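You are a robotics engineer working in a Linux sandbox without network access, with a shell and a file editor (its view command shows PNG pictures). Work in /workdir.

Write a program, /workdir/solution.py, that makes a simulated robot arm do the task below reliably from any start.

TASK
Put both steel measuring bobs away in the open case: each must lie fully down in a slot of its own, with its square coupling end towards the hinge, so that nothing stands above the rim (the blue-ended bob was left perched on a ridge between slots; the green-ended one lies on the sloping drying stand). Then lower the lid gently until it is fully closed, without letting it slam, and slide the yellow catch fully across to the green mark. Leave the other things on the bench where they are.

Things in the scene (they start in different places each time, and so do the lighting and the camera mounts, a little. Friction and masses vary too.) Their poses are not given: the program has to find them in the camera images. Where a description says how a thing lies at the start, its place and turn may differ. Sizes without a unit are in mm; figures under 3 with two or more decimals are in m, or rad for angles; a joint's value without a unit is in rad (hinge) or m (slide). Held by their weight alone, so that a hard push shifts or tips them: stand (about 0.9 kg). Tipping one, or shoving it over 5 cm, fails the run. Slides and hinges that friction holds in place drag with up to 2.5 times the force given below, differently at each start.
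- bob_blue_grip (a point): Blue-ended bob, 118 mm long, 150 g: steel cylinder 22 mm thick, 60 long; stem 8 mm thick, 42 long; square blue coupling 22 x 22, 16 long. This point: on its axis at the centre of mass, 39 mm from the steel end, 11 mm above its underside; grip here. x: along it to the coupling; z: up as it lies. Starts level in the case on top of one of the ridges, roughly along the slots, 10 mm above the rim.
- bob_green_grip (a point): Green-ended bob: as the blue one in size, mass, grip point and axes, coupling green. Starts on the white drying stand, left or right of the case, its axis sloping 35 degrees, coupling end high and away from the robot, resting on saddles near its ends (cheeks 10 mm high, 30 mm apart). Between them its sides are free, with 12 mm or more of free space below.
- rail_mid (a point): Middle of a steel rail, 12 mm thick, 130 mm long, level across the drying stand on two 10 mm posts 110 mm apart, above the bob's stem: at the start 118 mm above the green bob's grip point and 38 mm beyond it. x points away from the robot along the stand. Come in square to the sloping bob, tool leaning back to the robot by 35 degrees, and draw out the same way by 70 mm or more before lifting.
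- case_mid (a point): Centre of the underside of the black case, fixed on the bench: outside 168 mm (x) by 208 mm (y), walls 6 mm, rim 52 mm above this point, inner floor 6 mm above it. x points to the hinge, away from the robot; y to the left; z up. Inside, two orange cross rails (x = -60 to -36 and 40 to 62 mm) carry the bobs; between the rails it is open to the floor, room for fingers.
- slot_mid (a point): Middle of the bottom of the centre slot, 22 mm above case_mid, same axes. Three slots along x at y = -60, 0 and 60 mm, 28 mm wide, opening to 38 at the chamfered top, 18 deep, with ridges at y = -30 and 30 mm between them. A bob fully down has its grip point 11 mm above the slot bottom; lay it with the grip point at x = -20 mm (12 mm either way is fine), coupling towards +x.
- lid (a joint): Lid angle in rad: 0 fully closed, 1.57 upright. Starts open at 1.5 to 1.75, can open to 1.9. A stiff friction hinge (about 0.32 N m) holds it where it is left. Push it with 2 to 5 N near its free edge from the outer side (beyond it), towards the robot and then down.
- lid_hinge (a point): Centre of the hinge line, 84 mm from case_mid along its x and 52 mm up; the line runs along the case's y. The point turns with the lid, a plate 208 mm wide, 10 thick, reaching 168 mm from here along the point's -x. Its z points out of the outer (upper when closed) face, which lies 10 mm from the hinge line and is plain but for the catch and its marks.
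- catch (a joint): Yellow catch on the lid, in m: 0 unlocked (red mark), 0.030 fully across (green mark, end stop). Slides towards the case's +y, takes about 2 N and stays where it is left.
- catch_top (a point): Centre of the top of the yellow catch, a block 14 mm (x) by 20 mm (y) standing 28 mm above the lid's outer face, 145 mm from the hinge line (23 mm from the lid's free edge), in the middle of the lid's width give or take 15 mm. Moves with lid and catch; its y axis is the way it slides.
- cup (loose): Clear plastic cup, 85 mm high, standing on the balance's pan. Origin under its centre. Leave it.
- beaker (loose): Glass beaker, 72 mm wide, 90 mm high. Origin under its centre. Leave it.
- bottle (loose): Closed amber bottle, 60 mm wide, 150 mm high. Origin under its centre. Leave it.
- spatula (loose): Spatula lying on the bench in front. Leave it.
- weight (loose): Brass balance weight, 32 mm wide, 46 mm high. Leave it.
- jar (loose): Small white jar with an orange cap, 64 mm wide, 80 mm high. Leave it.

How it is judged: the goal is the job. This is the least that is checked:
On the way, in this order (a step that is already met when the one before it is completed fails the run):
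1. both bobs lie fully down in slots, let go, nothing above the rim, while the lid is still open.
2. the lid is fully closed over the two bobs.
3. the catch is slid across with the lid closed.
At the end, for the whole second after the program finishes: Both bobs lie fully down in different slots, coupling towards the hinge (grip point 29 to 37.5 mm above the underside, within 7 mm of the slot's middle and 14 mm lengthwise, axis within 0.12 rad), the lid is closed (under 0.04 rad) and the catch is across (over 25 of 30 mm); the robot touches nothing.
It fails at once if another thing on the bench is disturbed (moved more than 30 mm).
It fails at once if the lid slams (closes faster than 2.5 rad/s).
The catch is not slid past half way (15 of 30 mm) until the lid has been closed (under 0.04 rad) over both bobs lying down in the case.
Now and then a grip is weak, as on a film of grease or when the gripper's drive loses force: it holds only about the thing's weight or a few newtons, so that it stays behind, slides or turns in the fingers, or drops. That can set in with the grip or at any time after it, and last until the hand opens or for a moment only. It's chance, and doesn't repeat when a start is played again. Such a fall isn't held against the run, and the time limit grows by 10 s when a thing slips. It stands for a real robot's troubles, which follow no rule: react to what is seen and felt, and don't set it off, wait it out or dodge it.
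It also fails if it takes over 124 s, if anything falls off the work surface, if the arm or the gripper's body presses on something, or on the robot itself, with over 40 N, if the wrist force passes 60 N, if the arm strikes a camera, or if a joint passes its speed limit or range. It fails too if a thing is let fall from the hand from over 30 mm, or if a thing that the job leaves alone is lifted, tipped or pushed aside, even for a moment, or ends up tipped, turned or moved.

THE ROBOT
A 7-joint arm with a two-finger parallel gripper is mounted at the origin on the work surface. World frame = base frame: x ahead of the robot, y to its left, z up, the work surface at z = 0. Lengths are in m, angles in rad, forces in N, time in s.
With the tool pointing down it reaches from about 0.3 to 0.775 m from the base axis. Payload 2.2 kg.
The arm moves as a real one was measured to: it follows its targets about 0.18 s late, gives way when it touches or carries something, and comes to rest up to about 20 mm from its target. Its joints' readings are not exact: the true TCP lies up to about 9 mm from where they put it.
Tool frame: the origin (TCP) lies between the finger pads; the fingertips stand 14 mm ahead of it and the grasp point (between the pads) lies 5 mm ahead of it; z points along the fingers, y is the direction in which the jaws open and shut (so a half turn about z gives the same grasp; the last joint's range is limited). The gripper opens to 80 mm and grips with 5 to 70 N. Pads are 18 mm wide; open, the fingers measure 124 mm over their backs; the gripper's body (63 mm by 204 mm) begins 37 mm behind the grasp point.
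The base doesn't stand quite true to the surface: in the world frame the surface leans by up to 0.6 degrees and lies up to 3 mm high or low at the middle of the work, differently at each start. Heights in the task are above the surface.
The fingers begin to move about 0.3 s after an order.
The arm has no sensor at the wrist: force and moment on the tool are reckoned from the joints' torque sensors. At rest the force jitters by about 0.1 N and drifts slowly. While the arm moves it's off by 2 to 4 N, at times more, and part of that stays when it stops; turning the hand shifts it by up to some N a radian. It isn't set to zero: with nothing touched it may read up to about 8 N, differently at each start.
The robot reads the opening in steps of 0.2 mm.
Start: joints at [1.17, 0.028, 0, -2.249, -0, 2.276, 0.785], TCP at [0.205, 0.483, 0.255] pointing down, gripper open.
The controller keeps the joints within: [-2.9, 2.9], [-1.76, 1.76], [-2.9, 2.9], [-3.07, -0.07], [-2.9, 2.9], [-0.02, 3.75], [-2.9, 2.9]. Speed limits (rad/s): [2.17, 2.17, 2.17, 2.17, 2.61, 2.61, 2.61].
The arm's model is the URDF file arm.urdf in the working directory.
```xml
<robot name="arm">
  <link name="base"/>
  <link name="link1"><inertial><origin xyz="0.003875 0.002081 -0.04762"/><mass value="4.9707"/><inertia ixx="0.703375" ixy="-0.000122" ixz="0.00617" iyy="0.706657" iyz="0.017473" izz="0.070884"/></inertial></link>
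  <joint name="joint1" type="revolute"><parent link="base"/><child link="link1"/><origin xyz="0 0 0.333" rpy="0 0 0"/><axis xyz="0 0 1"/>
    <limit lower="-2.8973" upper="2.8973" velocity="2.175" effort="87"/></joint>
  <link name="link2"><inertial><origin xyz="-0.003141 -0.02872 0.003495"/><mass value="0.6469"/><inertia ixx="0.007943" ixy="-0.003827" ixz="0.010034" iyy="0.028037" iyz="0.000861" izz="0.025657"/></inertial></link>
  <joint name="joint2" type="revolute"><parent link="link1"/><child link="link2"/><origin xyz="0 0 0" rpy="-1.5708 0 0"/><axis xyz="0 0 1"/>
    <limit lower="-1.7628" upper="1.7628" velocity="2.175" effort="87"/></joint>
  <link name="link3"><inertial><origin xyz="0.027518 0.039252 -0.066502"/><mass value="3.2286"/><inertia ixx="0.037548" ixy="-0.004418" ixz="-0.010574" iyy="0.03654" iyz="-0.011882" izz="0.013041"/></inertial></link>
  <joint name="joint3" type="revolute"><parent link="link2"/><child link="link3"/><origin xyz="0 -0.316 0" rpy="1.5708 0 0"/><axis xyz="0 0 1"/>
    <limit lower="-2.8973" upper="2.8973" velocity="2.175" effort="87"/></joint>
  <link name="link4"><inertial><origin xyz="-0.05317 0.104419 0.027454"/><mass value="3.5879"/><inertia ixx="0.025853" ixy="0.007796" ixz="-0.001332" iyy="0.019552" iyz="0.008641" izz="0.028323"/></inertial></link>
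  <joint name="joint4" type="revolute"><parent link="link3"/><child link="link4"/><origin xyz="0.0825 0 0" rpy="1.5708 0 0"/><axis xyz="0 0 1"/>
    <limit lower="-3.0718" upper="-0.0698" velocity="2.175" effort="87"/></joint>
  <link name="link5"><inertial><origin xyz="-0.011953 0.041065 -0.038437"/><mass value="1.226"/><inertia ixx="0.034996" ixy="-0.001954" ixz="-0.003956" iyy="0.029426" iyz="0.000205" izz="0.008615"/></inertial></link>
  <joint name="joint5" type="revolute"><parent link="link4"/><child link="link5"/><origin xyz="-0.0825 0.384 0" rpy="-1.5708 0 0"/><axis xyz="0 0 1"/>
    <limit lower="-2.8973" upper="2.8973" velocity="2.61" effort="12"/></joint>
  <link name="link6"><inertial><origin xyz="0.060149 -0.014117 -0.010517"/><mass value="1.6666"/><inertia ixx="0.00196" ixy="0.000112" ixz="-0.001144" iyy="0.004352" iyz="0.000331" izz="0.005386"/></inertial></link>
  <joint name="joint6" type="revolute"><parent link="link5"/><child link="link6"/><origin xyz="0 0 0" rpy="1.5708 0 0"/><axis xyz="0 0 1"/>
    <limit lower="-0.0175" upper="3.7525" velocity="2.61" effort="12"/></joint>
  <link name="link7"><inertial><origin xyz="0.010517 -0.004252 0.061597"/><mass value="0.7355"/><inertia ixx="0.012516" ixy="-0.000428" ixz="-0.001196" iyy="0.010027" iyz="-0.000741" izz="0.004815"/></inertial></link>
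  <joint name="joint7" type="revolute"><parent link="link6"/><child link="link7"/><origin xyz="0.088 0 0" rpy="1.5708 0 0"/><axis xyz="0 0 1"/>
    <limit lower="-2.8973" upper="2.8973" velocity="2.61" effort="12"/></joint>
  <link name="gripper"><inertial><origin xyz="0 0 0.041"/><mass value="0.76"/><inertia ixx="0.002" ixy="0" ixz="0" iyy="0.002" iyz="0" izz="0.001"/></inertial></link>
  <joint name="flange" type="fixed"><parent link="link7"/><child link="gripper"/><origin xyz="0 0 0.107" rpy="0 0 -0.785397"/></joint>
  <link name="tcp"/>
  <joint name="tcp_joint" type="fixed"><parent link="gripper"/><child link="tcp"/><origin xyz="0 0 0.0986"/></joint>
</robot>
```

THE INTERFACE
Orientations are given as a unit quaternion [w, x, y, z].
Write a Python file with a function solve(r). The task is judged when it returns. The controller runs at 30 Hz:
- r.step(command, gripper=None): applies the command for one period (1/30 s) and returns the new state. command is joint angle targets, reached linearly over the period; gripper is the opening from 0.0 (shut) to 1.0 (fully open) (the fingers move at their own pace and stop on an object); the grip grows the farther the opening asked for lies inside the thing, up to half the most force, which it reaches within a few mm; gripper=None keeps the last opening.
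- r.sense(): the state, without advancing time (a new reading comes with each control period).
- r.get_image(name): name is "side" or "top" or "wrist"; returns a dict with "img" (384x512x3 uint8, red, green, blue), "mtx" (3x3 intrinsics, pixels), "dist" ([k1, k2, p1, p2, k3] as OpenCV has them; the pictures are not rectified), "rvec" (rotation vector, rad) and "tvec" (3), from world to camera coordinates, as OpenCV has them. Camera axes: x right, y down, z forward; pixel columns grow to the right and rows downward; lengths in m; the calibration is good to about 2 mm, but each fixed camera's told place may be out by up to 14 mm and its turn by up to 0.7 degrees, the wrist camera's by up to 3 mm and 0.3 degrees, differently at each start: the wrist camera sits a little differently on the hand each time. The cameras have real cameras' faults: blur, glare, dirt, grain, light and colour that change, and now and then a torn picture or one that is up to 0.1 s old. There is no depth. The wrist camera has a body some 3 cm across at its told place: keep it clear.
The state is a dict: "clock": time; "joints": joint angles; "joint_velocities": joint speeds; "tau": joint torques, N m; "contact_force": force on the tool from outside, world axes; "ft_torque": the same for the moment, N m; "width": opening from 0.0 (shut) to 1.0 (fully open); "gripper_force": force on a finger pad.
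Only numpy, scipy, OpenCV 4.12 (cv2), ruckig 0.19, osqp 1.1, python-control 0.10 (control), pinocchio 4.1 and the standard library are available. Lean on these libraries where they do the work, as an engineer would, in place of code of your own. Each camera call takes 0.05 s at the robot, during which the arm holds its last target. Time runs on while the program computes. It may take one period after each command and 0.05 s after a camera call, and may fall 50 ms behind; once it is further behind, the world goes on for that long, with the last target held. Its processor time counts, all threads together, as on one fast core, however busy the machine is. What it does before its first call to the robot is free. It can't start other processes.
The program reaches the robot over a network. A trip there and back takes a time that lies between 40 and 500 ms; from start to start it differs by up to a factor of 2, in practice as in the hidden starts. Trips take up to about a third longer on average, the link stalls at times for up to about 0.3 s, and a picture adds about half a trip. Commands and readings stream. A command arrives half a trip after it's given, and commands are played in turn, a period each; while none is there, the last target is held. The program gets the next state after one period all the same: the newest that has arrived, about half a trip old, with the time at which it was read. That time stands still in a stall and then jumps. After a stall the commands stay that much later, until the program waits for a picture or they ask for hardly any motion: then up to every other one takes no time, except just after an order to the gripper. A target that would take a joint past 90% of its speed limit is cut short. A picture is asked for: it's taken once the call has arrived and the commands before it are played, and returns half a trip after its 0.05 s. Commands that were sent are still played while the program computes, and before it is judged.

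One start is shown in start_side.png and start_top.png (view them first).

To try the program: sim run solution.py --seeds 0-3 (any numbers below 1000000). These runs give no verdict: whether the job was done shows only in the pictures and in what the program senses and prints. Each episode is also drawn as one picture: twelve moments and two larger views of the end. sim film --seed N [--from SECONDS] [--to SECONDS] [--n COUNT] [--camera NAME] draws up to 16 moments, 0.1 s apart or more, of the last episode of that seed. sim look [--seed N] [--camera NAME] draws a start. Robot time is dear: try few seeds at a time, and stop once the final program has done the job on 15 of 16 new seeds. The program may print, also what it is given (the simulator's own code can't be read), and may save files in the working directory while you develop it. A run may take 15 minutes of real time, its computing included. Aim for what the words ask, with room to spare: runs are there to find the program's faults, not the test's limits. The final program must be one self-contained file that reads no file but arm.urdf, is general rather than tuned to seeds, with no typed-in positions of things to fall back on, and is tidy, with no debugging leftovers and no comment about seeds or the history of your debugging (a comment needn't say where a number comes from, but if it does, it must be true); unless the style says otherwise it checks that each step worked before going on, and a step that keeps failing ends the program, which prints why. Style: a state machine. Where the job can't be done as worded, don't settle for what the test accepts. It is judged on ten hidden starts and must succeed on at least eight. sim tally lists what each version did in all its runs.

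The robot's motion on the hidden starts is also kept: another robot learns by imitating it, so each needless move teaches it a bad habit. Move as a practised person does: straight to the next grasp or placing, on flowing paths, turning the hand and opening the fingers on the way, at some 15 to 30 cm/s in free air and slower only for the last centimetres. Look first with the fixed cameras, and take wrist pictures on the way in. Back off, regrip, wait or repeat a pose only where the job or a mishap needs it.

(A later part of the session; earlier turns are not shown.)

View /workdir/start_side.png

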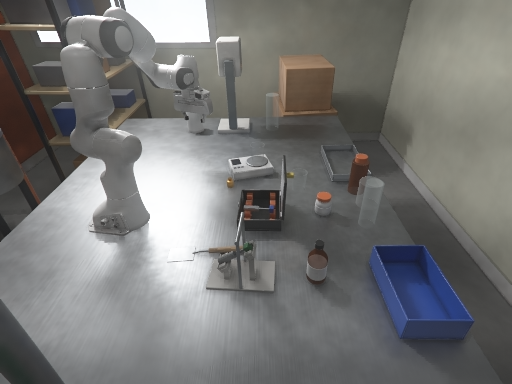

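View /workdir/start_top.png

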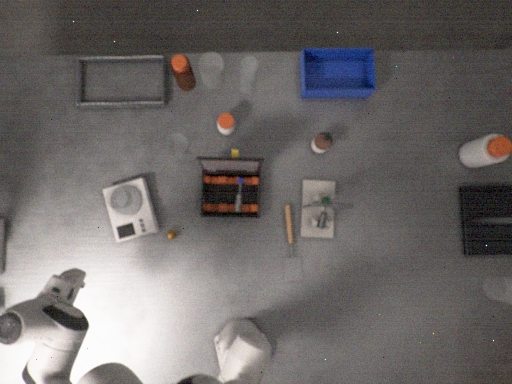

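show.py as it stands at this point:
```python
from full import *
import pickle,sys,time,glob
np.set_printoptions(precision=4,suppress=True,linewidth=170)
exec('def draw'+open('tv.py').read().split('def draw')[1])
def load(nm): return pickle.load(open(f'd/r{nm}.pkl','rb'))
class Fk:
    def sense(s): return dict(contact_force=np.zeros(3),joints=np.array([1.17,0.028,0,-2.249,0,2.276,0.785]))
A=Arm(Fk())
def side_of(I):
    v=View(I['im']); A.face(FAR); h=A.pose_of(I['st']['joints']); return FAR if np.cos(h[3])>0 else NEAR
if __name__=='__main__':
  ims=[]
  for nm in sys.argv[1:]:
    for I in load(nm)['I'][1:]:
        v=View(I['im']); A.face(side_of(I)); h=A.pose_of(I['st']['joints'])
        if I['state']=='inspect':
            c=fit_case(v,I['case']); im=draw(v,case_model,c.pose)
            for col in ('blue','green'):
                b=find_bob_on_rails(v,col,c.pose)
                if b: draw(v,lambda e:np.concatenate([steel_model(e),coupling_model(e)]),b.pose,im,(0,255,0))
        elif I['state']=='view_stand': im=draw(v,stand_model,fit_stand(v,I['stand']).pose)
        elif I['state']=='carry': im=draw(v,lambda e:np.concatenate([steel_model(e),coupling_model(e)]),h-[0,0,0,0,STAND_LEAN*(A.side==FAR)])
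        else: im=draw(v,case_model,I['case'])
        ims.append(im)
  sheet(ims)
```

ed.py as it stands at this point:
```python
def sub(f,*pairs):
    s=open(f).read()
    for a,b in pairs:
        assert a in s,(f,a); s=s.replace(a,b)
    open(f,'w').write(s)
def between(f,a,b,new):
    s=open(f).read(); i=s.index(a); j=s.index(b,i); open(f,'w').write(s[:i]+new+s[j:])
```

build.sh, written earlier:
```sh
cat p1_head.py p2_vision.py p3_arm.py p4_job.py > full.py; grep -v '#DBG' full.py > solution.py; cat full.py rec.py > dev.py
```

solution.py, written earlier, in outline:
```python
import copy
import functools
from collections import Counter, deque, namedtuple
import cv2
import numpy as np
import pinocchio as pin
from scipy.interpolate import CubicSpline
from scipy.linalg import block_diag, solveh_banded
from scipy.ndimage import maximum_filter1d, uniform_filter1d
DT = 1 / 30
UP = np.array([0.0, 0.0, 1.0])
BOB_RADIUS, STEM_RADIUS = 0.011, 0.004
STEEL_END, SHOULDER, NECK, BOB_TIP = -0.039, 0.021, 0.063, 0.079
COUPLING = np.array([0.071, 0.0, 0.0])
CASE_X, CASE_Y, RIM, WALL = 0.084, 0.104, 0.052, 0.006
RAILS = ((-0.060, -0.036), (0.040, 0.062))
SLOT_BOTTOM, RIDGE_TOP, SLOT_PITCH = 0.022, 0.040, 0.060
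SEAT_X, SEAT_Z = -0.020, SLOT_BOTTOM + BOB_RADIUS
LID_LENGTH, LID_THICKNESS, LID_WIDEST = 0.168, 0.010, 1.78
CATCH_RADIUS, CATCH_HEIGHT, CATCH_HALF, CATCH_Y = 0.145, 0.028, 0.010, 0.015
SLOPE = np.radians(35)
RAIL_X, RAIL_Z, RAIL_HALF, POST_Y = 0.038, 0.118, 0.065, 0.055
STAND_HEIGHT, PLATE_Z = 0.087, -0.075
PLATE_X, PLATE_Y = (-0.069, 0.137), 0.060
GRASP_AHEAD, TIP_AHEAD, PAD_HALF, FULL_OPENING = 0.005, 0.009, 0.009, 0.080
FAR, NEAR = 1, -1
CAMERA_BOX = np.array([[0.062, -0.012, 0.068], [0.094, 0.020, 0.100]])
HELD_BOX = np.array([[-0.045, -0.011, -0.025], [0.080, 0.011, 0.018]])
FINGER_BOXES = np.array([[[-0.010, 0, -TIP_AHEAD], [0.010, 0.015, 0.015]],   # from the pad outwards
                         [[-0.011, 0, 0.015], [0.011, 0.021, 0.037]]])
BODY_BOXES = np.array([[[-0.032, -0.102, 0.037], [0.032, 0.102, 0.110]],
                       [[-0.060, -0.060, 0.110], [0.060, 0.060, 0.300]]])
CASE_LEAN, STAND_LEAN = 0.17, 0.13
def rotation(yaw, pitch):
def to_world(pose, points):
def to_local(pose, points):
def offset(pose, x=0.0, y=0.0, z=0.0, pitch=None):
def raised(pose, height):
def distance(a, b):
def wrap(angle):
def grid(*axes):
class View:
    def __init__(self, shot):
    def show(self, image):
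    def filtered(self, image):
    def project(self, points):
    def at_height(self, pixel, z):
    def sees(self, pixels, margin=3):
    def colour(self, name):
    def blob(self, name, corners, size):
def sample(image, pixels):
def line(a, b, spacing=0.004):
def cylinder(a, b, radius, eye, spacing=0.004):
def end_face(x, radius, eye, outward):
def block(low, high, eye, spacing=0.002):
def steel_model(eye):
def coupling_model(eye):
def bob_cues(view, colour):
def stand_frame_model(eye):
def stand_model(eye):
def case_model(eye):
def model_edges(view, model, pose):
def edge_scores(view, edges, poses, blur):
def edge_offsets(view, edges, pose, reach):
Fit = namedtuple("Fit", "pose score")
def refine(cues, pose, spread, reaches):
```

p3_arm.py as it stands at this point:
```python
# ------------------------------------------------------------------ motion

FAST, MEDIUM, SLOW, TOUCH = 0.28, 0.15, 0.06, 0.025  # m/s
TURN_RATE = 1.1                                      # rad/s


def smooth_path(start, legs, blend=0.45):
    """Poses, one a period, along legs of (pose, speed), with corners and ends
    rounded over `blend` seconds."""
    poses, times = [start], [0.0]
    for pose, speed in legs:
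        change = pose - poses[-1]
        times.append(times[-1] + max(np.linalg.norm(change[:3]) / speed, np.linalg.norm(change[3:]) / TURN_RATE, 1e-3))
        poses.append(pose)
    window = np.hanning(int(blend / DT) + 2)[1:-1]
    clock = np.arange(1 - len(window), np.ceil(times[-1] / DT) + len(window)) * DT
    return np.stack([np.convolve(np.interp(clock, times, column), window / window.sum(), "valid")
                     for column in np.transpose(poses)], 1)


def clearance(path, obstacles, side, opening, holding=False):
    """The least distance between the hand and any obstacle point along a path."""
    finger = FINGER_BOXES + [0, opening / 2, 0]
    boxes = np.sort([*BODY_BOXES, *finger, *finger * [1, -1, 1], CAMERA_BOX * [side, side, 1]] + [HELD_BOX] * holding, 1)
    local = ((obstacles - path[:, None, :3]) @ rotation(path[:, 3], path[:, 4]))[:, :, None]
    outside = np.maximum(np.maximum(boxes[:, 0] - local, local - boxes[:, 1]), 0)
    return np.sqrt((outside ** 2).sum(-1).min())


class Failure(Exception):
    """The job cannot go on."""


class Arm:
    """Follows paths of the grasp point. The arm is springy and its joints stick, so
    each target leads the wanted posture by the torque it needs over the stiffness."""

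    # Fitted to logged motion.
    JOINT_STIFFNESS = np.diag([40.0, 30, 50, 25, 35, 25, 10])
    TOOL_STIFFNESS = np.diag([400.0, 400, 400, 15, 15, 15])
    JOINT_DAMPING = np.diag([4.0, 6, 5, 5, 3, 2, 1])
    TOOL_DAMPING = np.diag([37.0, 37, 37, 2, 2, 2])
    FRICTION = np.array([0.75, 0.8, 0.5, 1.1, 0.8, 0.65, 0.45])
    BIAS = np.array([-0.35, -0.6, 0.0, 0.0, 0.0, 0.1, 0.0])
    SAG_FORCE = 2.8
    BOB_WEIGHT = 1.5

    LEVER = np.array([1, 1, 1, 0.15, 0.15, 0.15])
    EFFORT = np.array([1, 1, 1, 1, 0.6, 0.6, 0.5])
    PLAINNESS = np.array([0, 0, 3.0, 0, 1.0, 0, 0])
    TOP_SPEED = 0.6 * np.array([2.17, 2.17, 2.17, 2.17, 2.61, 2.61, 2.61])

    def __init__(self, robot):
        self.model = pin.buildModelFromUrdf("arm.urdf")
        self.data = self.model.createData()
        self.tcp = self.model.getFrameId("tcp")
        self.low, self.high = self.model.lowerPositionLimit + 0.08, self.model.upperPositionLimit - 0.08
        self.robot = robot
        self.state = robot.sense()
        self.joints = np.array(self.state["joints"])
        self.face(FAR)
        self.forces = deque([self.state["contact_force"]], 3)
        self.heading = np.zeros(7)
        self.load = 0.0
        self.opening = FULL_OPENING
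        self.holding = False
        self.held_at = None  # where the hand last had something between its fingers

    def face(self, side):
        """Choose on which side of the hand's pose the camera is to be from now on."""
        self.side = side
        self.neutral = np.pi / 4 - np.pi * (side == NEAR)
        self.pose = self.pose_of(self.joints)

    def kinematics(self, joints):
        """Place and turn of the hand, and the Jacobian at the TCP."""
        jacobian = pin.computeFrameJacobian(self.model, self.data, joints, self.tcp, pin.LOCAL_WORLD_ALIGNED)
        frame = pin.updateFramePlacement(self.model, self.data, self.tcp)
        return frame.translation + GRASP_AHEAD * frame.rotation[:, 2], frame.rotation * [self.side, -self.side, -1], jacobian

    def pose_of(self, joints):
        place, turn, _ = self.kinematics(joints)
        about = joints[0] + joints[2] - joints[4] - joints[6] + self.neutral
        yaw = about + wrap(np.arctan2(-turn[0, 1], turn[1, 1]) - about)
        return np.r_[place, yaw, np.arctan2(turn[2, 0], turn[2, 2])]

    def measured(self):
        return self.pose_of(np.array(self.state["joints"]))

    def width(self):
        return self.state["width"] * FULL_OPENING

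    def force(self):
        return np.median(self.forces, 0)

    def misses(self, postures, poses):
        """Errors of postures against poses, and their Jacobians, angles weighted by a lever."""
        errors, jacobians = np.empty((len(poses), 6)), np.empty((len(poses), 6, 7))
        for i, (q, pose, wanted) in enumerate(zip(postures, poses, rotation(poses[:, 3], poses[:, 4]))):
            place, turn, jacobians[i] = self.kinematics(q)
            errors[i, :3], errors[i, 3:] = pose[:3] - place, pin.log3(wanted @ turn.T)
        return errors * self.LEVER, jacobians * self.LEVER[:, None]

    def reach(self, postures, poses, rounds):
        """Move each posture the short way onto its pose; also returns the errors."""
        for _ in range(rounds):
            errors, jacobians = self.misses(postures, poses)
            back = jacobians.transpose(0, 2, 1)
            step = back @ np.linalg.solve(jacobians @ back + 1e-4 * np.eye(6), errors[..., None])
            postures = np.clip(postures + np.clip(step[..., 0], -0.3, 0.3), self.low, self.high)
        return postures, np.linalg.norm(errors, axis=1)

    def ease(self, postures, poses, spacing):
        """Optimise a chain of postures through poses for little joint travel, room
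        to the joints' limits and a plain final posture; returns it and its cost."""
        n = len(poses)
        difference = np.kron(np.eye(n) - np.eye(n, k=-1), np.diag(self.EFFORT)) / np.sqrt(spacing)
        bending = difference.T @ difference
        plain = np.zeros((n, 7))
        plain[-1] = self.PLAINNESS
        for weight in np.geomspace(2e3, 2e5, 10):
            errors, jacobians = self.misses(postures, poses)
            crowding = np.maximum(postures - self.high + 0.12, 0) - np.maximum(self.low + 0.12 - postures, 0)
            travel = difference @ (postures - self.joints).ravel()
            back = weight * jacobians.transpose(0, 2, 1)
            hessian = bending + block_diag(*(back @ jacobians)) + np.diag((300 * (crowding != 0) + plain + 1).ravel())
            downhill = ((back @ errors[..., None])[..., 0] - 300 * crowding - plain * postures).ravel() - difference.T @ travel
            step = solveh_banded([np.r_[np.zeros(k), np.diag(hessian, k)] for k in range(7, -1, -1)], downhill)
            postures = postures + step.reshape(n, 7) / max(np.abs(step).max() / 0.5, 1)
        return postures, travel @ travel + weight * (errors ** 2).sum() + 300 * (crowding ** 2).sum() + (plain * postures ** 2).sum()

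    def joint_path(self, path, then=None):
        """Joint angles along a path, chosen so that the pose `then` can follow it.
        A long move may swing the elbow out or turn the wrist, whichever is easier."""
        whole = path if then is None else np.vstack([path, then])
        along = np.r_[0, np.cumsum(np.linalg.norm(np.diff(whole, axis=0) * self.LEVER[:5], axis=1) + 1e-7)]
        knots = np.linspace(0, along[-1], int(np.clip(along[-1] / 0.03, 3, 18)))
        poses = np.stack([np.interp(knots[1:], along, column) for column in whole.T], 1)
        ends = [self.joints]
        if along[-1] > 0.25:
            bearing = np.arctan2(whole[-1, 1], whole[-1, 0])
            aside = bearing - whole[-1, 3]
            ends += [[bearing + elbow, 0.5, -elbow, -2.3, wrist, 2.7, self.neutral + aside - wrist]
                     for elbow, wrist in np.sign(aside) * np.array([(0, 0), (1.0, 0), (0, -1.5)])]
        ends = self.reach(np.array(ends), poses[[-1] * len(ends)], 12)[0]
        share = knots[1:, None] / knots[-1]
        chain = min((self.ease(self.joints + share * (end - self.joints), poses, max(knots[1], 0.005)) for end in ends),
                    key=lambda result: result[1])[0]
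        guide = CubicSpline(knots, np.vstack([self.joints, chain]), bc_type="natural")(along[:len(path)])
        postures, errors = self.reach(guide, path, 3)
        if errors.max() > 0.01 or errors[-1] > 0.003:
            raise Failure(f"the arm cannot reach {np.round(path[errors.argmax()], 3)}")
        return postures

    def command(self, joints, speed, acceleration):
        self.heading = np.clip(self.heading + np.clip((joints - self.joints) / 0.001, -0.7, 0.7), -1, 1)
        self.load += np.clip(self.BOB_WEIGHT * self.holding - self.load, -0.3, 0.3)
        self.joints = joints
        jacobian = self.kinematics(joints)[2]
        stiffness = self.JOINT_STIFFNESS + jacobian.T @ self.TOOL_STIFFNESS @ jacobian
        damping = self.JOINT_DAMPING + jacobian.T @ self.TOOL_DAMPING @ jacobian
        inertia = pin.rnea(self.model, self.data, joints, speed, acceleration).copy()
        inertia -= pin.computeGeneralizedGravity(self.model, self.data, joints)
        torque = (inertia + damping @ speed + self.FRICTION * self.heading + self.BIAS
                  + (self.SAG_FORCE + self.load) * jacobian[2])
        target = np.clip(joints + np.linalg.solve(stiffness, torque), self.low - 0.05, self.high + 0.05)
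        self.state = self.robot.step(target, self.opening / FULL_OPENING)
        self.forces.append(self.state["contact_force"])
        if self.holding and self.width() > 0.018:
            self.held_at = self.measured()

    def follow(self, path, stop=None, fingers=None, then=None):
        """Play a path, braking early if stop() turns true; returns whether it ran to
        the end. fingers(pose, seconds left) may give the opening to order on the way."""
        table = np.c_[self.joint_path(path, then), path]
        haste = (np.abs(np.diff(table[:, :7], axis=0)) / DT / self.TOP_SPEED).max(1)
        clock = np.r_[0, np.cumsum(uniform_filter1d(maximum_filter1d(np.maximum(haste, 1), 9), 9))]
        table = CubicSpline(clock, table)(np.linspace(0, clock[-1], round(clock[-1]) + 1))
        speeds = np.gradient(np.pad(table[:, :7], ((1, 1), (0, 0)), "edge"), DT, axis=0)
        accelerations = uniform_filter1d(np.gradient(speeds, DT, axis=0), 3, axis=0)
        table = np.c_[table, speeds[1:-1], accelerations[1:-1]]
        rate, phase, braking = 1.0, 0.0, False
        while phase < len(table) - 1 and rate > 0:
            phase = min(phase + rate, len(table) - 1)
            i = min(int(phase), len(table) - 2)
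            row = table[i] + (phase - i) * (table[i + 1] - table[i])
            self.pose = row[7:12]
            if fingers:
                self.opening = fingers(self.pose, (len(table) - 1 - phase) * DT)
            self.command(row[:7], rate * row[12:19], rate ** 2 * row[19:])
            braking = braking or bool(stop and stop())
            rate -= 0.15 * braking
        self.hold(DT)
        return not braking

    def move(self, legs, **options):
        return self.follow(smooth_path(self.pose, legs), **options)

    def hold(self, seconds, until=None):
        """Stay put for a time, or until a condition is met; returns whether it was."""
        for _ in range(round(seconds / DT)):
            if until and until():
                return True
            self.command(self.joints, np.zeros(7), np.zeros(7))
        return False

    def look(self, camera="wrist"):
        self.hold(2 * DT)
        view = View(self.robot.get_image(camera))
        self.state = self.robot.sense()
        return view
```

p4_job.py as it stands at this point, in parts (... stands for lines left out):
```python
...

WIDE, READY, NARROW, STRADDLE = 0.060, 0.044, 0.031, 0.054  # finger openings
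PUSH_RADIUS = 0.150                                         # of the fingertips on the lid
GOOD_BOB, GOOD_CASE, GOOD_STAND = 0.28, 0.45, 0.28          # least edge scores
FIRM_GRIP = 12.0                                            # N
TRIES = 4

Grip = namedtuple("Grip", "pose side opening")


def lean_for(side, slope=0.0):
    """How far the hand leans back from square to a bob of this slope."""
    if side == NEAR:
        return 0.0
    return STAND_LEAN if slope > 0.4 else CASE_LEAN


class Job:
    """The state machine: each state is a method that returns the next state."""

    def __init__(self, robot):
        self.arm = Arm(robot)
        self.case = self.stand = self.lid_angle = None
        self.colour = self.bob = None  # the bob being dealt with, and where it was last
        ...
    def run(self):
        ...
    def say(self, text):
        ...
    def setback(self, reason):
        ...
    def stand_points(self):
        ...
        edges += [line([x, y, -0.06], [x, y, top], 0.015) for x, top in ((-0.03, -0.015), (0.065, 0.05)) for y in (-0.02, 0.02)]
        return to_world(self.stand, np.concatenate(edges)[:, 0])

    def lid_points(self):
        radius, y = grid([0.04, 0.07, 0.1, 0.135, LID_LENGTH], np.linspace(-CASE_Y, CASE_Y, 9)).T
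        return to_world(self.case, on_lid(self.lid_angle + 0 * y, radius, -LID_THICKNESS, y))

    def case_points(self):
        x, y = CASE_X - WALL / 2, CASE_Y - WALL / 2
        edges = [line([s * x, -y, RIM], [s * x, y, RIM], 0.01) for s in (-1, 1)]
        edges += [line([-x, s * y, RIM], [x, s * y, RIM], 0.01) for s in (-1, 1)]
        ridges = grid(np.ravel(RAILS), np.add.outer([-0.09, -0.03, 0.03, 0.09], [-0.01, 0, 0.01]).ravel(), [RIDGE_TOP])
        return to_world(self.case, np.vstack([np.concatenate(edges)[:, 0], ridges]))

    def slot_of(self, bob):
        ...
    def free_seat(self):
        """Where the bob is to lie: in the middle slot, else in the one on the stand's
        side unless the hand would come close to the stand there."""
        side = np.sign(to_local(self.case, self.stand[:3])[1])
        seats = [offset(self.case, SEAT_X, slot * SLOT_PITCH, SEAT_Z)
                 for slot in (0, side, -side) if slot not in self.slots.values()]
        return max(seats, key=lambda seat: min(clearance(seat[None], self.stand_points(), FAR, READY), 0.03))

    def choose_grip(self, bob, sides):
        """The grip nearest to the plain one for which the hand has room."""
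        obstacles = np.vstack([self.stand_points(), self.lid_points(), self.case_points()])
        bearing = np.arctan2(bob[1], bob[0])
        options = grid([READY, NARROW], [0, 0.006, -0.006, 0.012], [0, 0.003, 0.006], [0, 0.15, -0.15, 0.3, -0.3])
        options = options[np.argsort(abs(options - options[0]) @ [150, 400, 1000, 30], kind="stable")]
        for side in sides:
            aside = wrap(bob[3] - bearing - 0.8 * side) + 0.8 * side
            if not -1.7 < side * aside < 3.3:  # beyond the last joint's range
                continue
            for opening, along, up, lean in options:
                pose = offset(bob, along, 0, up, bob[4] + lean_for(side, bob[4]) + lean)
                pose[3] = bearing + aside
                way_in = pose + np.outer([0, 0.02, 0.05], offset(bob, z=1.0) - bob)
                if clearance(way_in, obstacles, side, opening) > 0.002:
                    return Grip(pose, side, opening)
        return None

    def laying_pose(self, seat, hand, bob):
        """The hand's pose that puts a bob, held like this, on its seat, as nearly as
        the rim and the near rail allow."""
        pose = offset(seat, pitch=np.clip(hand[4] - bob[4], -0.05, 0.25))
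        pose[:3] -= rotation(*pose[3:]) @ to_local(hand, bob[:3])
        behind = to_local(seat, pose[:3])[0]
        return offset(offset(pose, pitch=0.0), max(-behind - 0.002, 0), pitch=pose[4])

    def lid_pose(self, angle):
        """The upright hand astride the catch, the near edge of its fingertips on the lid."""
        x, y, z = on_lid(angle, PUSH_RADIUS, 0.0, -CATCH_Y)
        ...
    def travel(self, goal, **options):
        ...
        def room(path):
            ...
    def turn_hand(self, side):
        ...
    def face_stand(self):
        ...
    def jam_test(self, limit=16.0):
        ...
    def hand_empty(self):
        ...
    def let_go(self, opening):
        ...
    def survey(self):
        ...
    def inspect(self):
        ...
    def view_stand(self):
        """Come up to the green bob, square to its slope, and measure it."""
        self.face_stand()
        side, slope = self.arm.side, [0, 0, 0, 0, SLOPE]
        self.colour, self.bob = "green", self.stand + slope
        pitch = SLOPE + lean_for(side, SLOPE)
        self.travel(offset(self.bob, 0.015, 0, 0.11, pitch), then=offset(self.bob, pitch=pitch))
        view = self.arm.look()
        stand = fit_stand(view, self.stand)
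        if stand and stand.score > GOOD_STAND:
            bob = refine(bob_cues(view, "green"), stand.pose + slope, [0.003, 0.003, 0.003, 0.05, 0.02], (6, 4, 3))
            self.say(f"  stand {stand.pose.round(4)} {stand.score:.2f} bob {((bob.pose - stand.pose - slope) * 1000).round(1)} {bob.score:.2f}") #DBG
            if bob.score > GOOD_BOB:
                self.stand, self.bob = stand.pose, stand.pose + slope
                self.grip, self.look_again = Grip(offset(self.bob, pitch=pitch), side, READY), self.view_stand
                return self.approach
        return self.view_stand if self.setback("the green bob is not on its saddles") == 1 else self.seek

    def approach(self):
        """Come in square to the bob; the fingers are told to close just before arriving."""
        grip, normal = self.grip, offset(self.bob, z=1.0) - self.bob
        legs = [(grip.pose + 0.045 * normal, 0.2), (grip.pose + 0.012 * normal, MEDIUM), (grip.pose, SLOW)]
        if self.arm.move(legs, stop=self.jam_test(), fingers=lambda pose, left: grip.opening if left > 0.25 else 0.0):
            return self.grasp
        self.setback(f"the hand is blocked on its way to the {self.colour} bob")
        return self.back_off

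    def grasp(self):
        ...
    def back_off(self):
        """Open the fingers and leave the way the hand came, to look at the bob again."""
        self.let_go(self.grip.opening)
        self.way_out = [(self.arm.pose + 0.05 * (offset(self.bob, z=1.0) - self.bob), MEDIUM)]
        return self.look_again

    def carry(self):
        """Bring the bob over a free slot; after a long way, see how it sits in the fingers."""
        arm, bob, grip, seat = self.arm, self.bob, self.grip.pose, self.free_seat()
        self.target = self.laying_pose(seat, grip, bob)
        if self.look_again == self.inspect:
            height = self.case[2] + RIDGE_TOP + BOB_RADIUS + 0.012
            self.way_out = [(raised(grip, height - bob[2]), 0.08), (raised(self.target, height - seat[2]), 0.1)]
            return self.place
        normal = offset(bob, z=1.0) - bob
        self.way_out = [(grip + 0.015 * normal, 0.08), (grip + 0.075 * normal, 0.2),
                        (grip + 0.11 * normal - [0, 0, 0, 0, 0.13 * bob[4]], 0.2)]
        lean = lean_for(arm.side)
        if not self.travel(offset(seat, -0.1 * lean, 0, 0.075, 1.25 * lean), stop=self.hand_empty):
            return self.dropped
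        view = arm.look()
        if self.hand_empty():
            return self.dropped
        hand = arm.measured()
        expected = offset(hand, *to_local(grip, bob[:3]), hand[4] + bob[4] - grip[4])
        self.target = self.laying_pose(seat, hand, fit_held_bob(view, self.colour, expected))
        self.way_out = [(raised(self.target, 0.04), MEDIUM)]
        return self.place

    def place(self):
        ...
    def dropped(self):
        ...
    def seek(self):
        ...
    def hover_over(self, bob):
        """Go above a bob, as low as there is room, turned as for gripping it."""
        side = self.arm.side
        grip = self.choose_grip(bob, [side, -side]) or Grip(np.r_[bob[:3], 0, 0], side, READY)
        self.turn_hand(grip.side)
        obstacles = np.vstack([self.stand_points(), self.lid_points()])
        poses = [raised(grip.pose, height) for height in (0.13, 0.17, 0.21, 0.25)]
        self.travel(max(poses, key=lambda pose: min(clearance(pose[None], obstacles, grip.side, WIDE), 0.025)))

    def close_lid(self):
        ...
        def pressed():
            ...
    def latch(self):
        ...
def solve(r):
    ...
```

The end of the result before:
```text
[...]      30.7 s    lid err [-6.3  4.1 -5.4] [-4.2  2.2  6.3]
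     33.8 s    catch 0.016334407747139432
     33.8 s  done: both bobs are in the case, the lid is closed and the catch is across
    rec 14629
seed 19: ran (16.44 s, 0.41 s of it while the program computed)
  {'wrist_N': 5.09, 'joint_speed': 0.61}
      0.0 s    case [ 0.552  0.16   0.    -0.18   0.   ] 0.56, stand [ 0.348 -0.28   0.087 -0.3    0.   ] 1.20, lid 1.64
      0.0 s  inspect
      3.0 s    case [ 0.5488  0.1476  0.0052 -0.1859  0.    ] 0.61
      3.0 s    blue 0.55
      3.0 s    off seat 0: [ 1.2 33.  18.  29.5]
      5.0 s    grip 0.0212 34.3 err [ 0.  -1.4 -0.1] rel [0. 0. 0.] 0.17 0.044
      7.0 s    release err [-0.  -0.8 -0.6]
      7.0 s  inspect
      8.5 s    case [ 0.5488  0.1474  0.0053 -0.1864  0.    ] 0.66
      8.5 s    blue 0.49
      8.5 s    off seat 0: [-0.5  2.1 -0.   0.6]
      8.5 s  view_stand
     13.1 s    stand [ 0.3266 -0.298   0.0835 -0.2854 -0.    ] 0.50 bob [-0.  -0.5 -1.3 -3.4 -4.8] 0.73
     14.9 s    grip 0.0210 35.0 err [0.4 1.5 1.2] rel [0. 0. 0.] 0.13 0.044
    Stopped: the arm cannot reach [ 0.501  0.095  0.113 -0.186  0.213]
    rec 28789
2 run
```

```bash
cd /workdir; cat > z2.py <<'E'
from show import *
BM=lambda e:np.concatenate([steel_model(e),coupling_model(e)])
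ims=[]
for nm in sys.argv[1:]:
    d=load(nm); S=[I for I in d['I'] if I['state']=='seek' and I['name']=='wrist'][:2]; V=[View(I['im']) for I in S]; fl=S[0]['case'][2]
    px=V[1].blob('green',grid([.2,.78],[-.6,.6],[fl,fl+.1]),.022); b=find_bob(V,'green',px,fl); print(b,to_local(S[0]['case'],b.pose[:3]),b.pose[3]-S[0]['case'][3])
    for v in V: ims.append(draw(v,BM,b.pose,k=1.5))
sheet(ims,2)
E
python3 z2.py 7679 5113 14629
```

View /workdir/pics/a.png

```text
Fit(pose=array([0.4326, 0.0943, 0.0388, 0.9495, 0.3989]), score=np.float64(0.3512682309066846)) [-0.11    0.0302  0.029 ] 1.009790759315326
Fit(pose=array([ 0.4983,  0.0579,  0.0503, -0.5965, -0.3239]), score=np.float64(0.4802122352666494)) [-0.0289  0.056   0.0369] -0.5442034381862891
Fit(pose=array([ 0.4734,  0.4136,  0.0382, -0.066 ,  0.6716]), score=np.float64(0.687098754001993)) [-0.0931  0.336   0.0279] 0.11113390210789478
```

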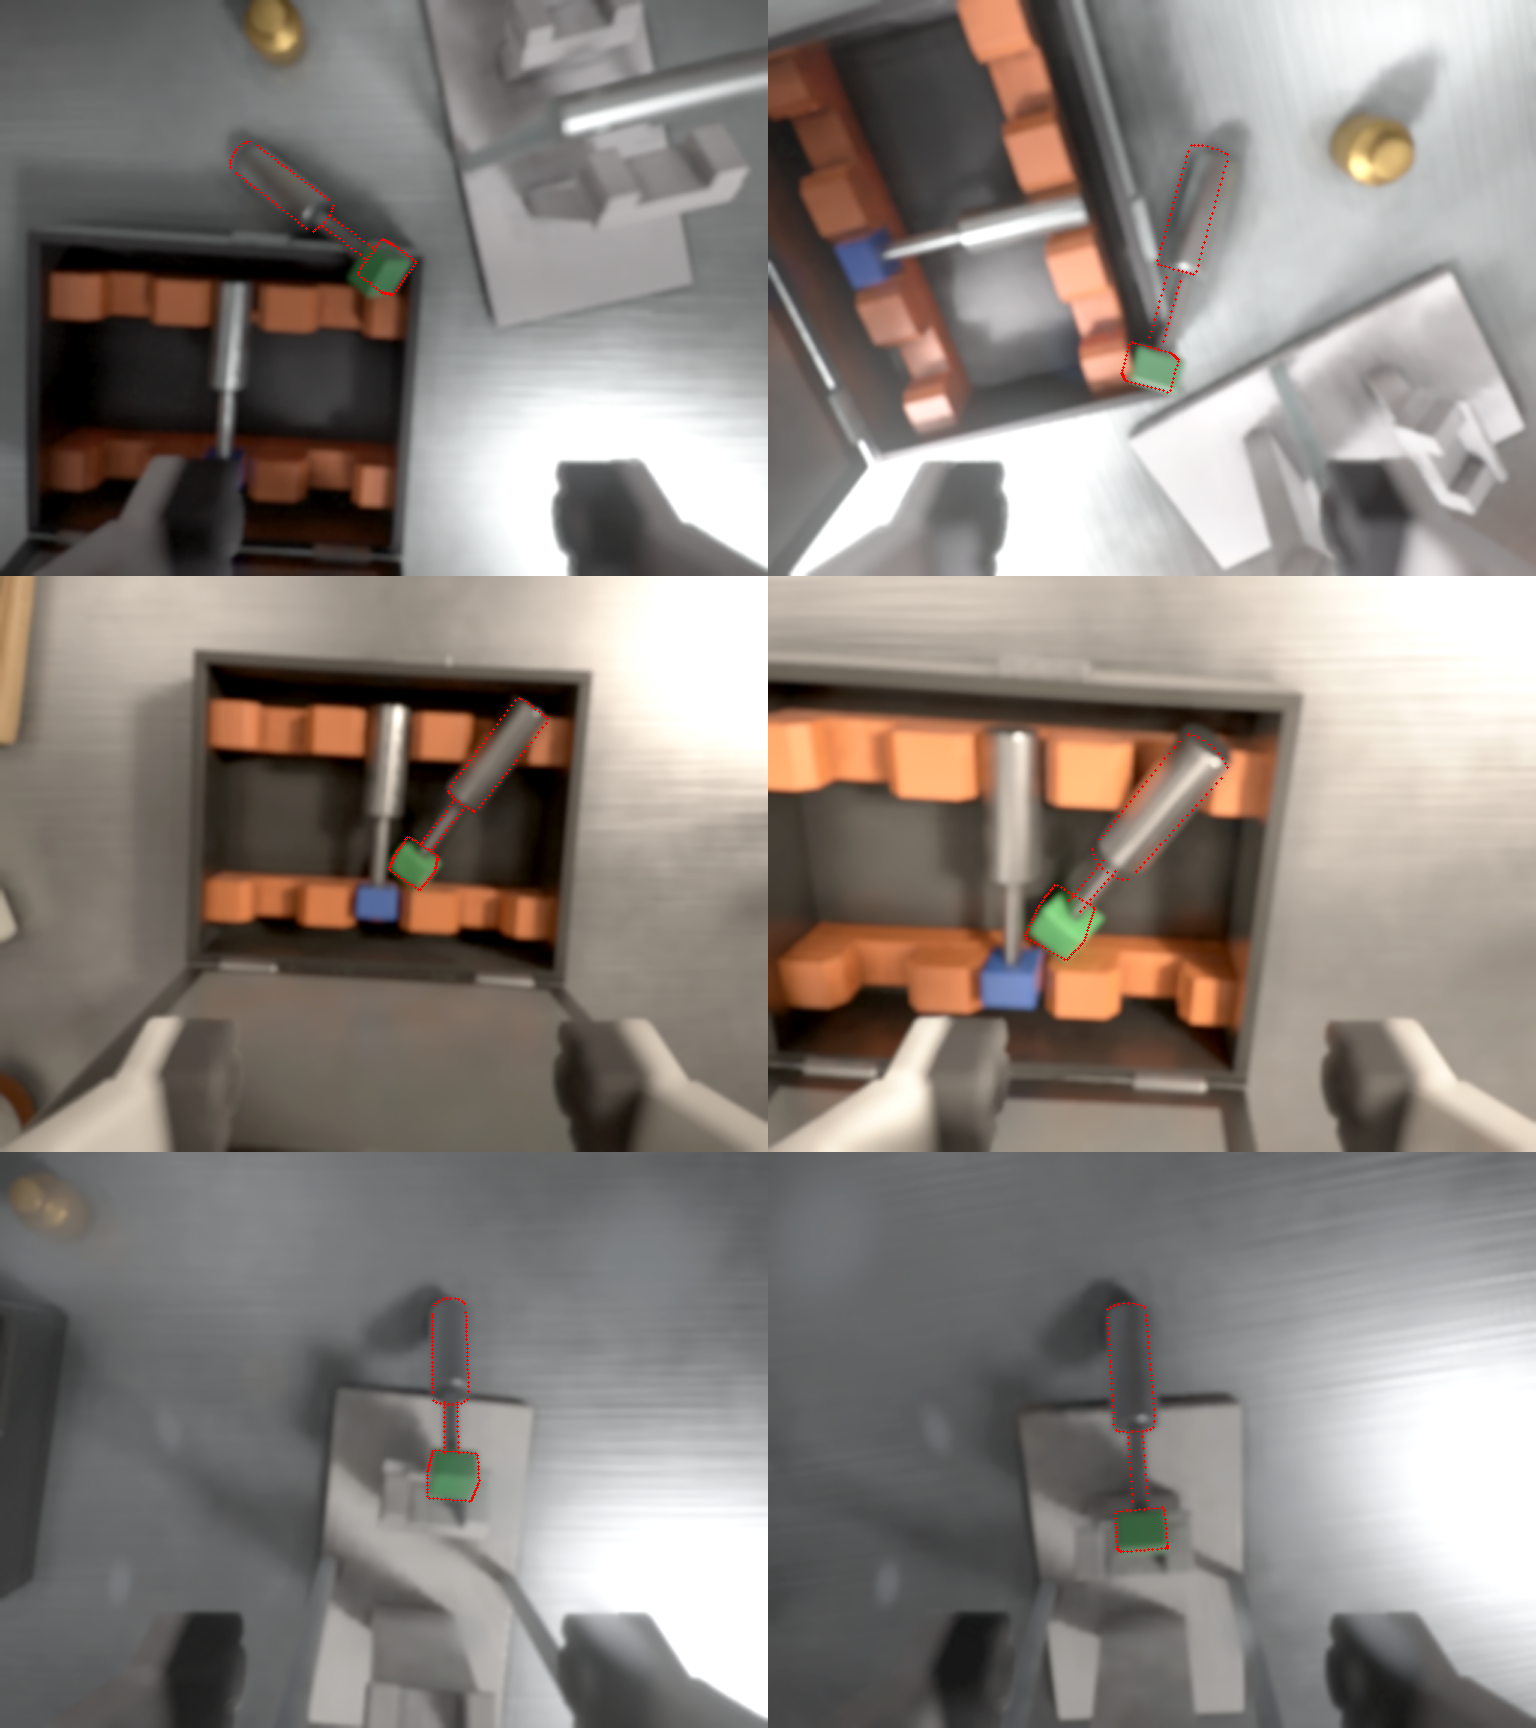

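```bash
cd /workdir; python3 - <<'E'
from ed import *
sub('p3_arm.py',("""    outside = np.maximum(np.maximum(boxes[:, 0] - local, local - boxes[:, 1]), 0)
    return np.sqrt((outside ** 2).sum(-1).min())""","""    gaps = np.maximum(boxes[:, 0] - local, local - boxes[:, 1])
    return (np.linalg.norm(np.maximum(gaps, 0), axis=-1) + np.minimum(gaps.max(-1), 0)).min()"""),
("any obstacle point along a path.","any obstacle point along a path;\n    negative where they overlap."))
between('p4_job.py','    def choose_grip','    def laying_pose','''    def choose_grip(self, bob, sides):
        """The grip nearest to the plain one for which the hand has room. Failing that,
        one that only brushes something, which the arm's give takes up; else None."""
        obstacles = np.vstack([self.stand_points(), self.lid_points(), self.case_points()])
        bearing = np.arctan2(bob[1], bob[0])
        options = grid([READY, NARROW], [0, 0.007, -0.007, 0.014, -0.014, -0.022], [0, 0.003, 0.006], [0, 0.15, -0.15, 0.3, -0.3])
        options = options[np.argsort(abs(options - options[0]) @ [150, 400, 1000, 30], kind="stable")]
        best, most = None, -0.003
        for side in sides:
            aside = wrap(bob[3] - bearing - 0.8 * side) + 0.8 * side
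            if not -1.7 < side * aside < 3.3:  # beyond the last joint's range
                continue
            for opening, along, up, tilt in options:
                square = offset(bob, along, 0, up, bob[4] + tilt)
                square[3] = bearing + aside
                grip = plain_grip(square, side, opening)
                room = clearance(grip.pose + np.outer([0, 0.015, 0.03, 0.05], grip.outward), obstacles, side, opening)
                if room > 0.002:
                    return grip
                if room > most:
                    best, most = grip, room
        return best

''')
sub('p4_job.py',('"pose side opening")','"pose outward side opening")'),
("class Job:",'''def plain_grip(bob, side, opening=READY):
    """The grip on a bob's grip point, coming in square to its axis."""
    return Grip(offset(bob, pitch=bob[4] + lean_for(side, bob[4])), offset(bob, z=1.0) - bob, side, opening)


class Job:'''),
("np.clip(hand[4] - bob[4], -0.05, 0.25)","np.clip(hand[4] - bob[4], lean_for(self.arm.side) - 0.05, 0.25)"),
("""        pitch = SLOPE + lean_for(side, SLOPE)
        self.travel(offset(self.bob, 0.015, 0, 0.11, pitch), then=offset(self.bob, pitch=pitch))
""","""        grip = plain_grip(self.bob, side)
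        self.travel(offset(self.bob, 0.015, 0, 0.11, grip.pose[4]), then=grip.pose)
"""),
("Grip(offset(self.bob, pitch=pitch), side, READY)","plain_grip(self.bob, side)"),
("""        grip, normal = self.grip, offset(self.bob, z=1.0) - self.bob
        legs = [(grip.pose + 0.045 * normal, 0.2), (grip.pose + 0.012 * normal, MEDIUM)""","""        grip = self.grip
        legs = [(grip.pose + 0.045 * grip.outward, 0.2), (grip.pose + 0.012 * grip.outward, MEDIUM)"""),
("0.05 * (offset(self.bob, z=1.0) - self.bob)","0.05 * self.grip.outward"),
("""        normal = offset(bob, z=1.0) - bob
        self.way_out = [(grip + 0.015 * normal, 0.08), (grip + 0.075 * normal, 0.2),
                        (grip + 0.11 * normal -""","""        outward = self.grip.outward
        self.way_out = [(grip + 0.015 * outward, 0.08), (grip + 0.075 * outward, 0.2),
                        (grip + 0.11 * outward -"""),
("Grip(np.r_[bob[:3], 0, 0], side, READY)","plain_grip(np.r_[bob[:3], 0, 0], side)"),
("""        return to_world(self.case, np.vstack([np.concatenate(edges)[:, 0], ridges]))""","""        edges += [line([SEAT_X + STEEL_END, y, SEAT_Z + 0.008], [SEAT_X + BOB_TIP, y, SEAT_Z + 0.008], 0.01)
                  for slot in self.slots.values() for y in (slot * SLOT_PITCH - 0.008, slot * SLOT_PITCH + 0.008)]
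        return to_world(self.case, np.vstack([np.concatenate(edges)[:, 0], ridges]))"""),
("    def case_points(self):\n",'    def case_points(self):\n        """The rim, the ridges and the bobs that lie in slots."""\n'))
E
sh build.sh
cat > off.py <<'E'
from solution import *
import time, solution,sys
np.set_printoptions(precision=2,suppress=True,linewidth=190)
class Fake:
    def __init__(s): s.q=np.array([1.17,0.028,0,-2.249,0,2.276,0.785]); s.Q=[]; s.g=1; s.n=0
    def sense(s): return dict(clock=len(s.Q)/30,joints=s.q,contact_force=np.array([0,0,9.*(getattr(s,'lid',0) and s.j.arm.pose[2]<.07)]),width=max(s.g,.275),gripper_force=30*(s.g<.27))
    def step(s,q,g): s.q=s.j.arm.joints; s.Q.append((q,s.q,s.j.arm.pose)); s.g=g; return s.sense()
solution.fit_held_bob=lambda v,c,e:e; solution.fit_stand=lambda v,s:Fit(s,1); solution.bob_cues=lambda *a:0; solution.refine=lambda *a:Fit(a[1],1); solution.find_catch=lambda *a:0.015
def one(case,stand,lid):
    f=Fake(); j=Job(f); f.j=j; j.say=lambda t:0; j.case,j.stand,j.lid_angle=case,stand,lid
    j.face_stand(); look=offset(j.case,-0.019,0,0.175,lean_for(j.arm.side)); j.arm.look=lambda:0; err=''
    def pick(): j.approach(); j.grasp(); j.carry(); j.place(); j.travel(look)
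    try:
        j.travel(look); j.colour='blue'; j.bob=offset(j.case,-.02,.03,.051); j.grip=j.choose_grip(j.bob,[j.arm.side]); j.look_again=j.inspect; pick(); j.slots={'blue':0}
        j.view_stand(); pick(); f.lid=1; j.close_lid(); j.latch()
    except Failure as e: err=str(e)
    C,Q,P=map(np.array,zip(*f.Q)); sp=(abs(np.diff(C,axis=0))*30/(Arm.TOP_SPEED/.6)).max()
    cl=clearance(P[::2],j.stand_points()[:36],j.arm.side,READY)
    return len(Q)/30,sp,cl,Q,err
def lay(N,near):
  rng=np.random.default_rng(0); o=[(np.array([.549,.147,0,-.186,0]),np.array([.3266,-.298,.0835,-.285,0]),1.64)]
  while len(o)<N:
    cy=rng.uniform(-.16,.16); side=rng.choice([-1,1]); sy=side*rng.uniform(.21,.44); sx=rng.uniform(.31,.6)
    if abs(sy-cy)<.24 or not (.41<np.hypot(sx,sy)<.48 if near else .48<np.hypot(sx,sy)<.7): continue
    o.append((np.array([rng.uniform(.44,.62),cy,0,rng.uniform(-.25,.25),0]),np.array([sx,sy,.087,rng.uniform(-.37,.37),0]),rng.uniform(1.5,1.78)))
  return o
def w(a): return one(*a)
if __name__=='__main__':
  from multiprocessing import Pool
  for near in (1,0):
    Ls=lay(100,near); R=Pool(4).map(w,Ls); T=np.array([r[0] for r in R if not r[4]])
    for a,r in zip(Ls,R):
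        if r[4] or r[0]>26.5 or r[1]>.85: print(a[0][[0,1,3]],a[1][[0,1,3]],'%.1f %.2f'%r[:2],r[3].min(0),r[3].max(0),r[4])
    print('near',near,'fail',sum(bool(r[4]) for r in R),T.mean(),T.max(),'clear',min(r[2] for r in R))
E
OMP_NUM_THREADS=1 python3 off.py
python3 - <<'E'
from show import *
for nm in ('7679','5113'):
    d=load(nm); S=[I for I in d['I'] if I['state']=='seek']; I=S[-1]
    V=[View(I['im']) for I in S]; fl=I['case'][2]; b=find_bob(V,'green',V[1].blob('green',grid([.2,.78],[-.6,.6],[fl,fl+.1]),.022),fl)
    j=Job(Fk()); j.case,j.stand,j.lid_angle,j.slots=I['case'],I['stand'],1.7,{'blue':0}; g=j.choose_grip(b.pose,[NEAR,FAR]); print(g, g and to_local(b.pose,g.pose[:3]))
ims=[]
for I in load('5113')['I']:
    if I['state']=='inspect': v=View(I['im']); c=fit_case(v,I['case']); print(c); ims.append(draw(v,case_model,c.pose,k=1.5))
sheet(ims,2)
E
```

View /workdir/pics/a.png

```text
Grip(pose=array([0.4244, 0.0828, 0.0361, 0.9495, 0.2489]), outward=array([-0.1434, -0.2003,  0.9692,  0.    ,  0.    ]), side=-1, opening=np.float64(0.031)) [-0.014 -0.     0.003]
Grip(pose=array([ 0.4944,  0.0606,  0.0582, -0.5965, -0.3239]), outward=array([ 0.2633, -0.1788,  0.948 ,  0.    ,  0.    ]), side=-1, opening=np.float64(0.044)) [-0.007  0.     0.006]
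Fit(pose=array([ 0.5248,  0.0037,  0.0084, -0.0564,  0.    ]), score=np.float64(0.6757822087205594))
Fit(pose=array([ 0.5251,  0.0031,  0.0088, -0.0537,  0.    ]), score=np.float64(0.7824792627002782))
Fit(pose=array([ 0.5243,  0.0005,  0.0135, -0.0527, -0.    ]), score=np.float64(0.6620919720702365))
Fit(pose=array([ 0.5243,  0.0005,  0.0134, -0.0523, -0.    ]), score=np.float64(0.6571820927233913))
multiprocessing.pool.RemoteTraceback: 
"""
Traceback (most recent call last):
  File "/workdir/off.py", line 27, in w
    def w(a): return one(*a)
                     ~~~^^^^
  File "/workdir/off.py", line 17, in one
    C,Q,P=map(np.array,zip(*f.Q)); sp=(abs(np.diff(C,axis=0))*30/(Arm.TOP_SPEED/.6)).max()
    ^^^^^
ValueError: not enough values to unpack (expected 3, got 0)
"""

The above exception was the direct cause of the following exception:

Traceback (most recent call last):
  File "/workdir/off.py", line 31, in <module>
    Ls=lay(100,near); R=Pool(4).map(w,Ls); T=np.array([r[0] for r in R if not r[4]])
                        ~~~~~~~~~~~^^^^^^
ValueError: not enough values to unpack (expected 3, got 0)
```

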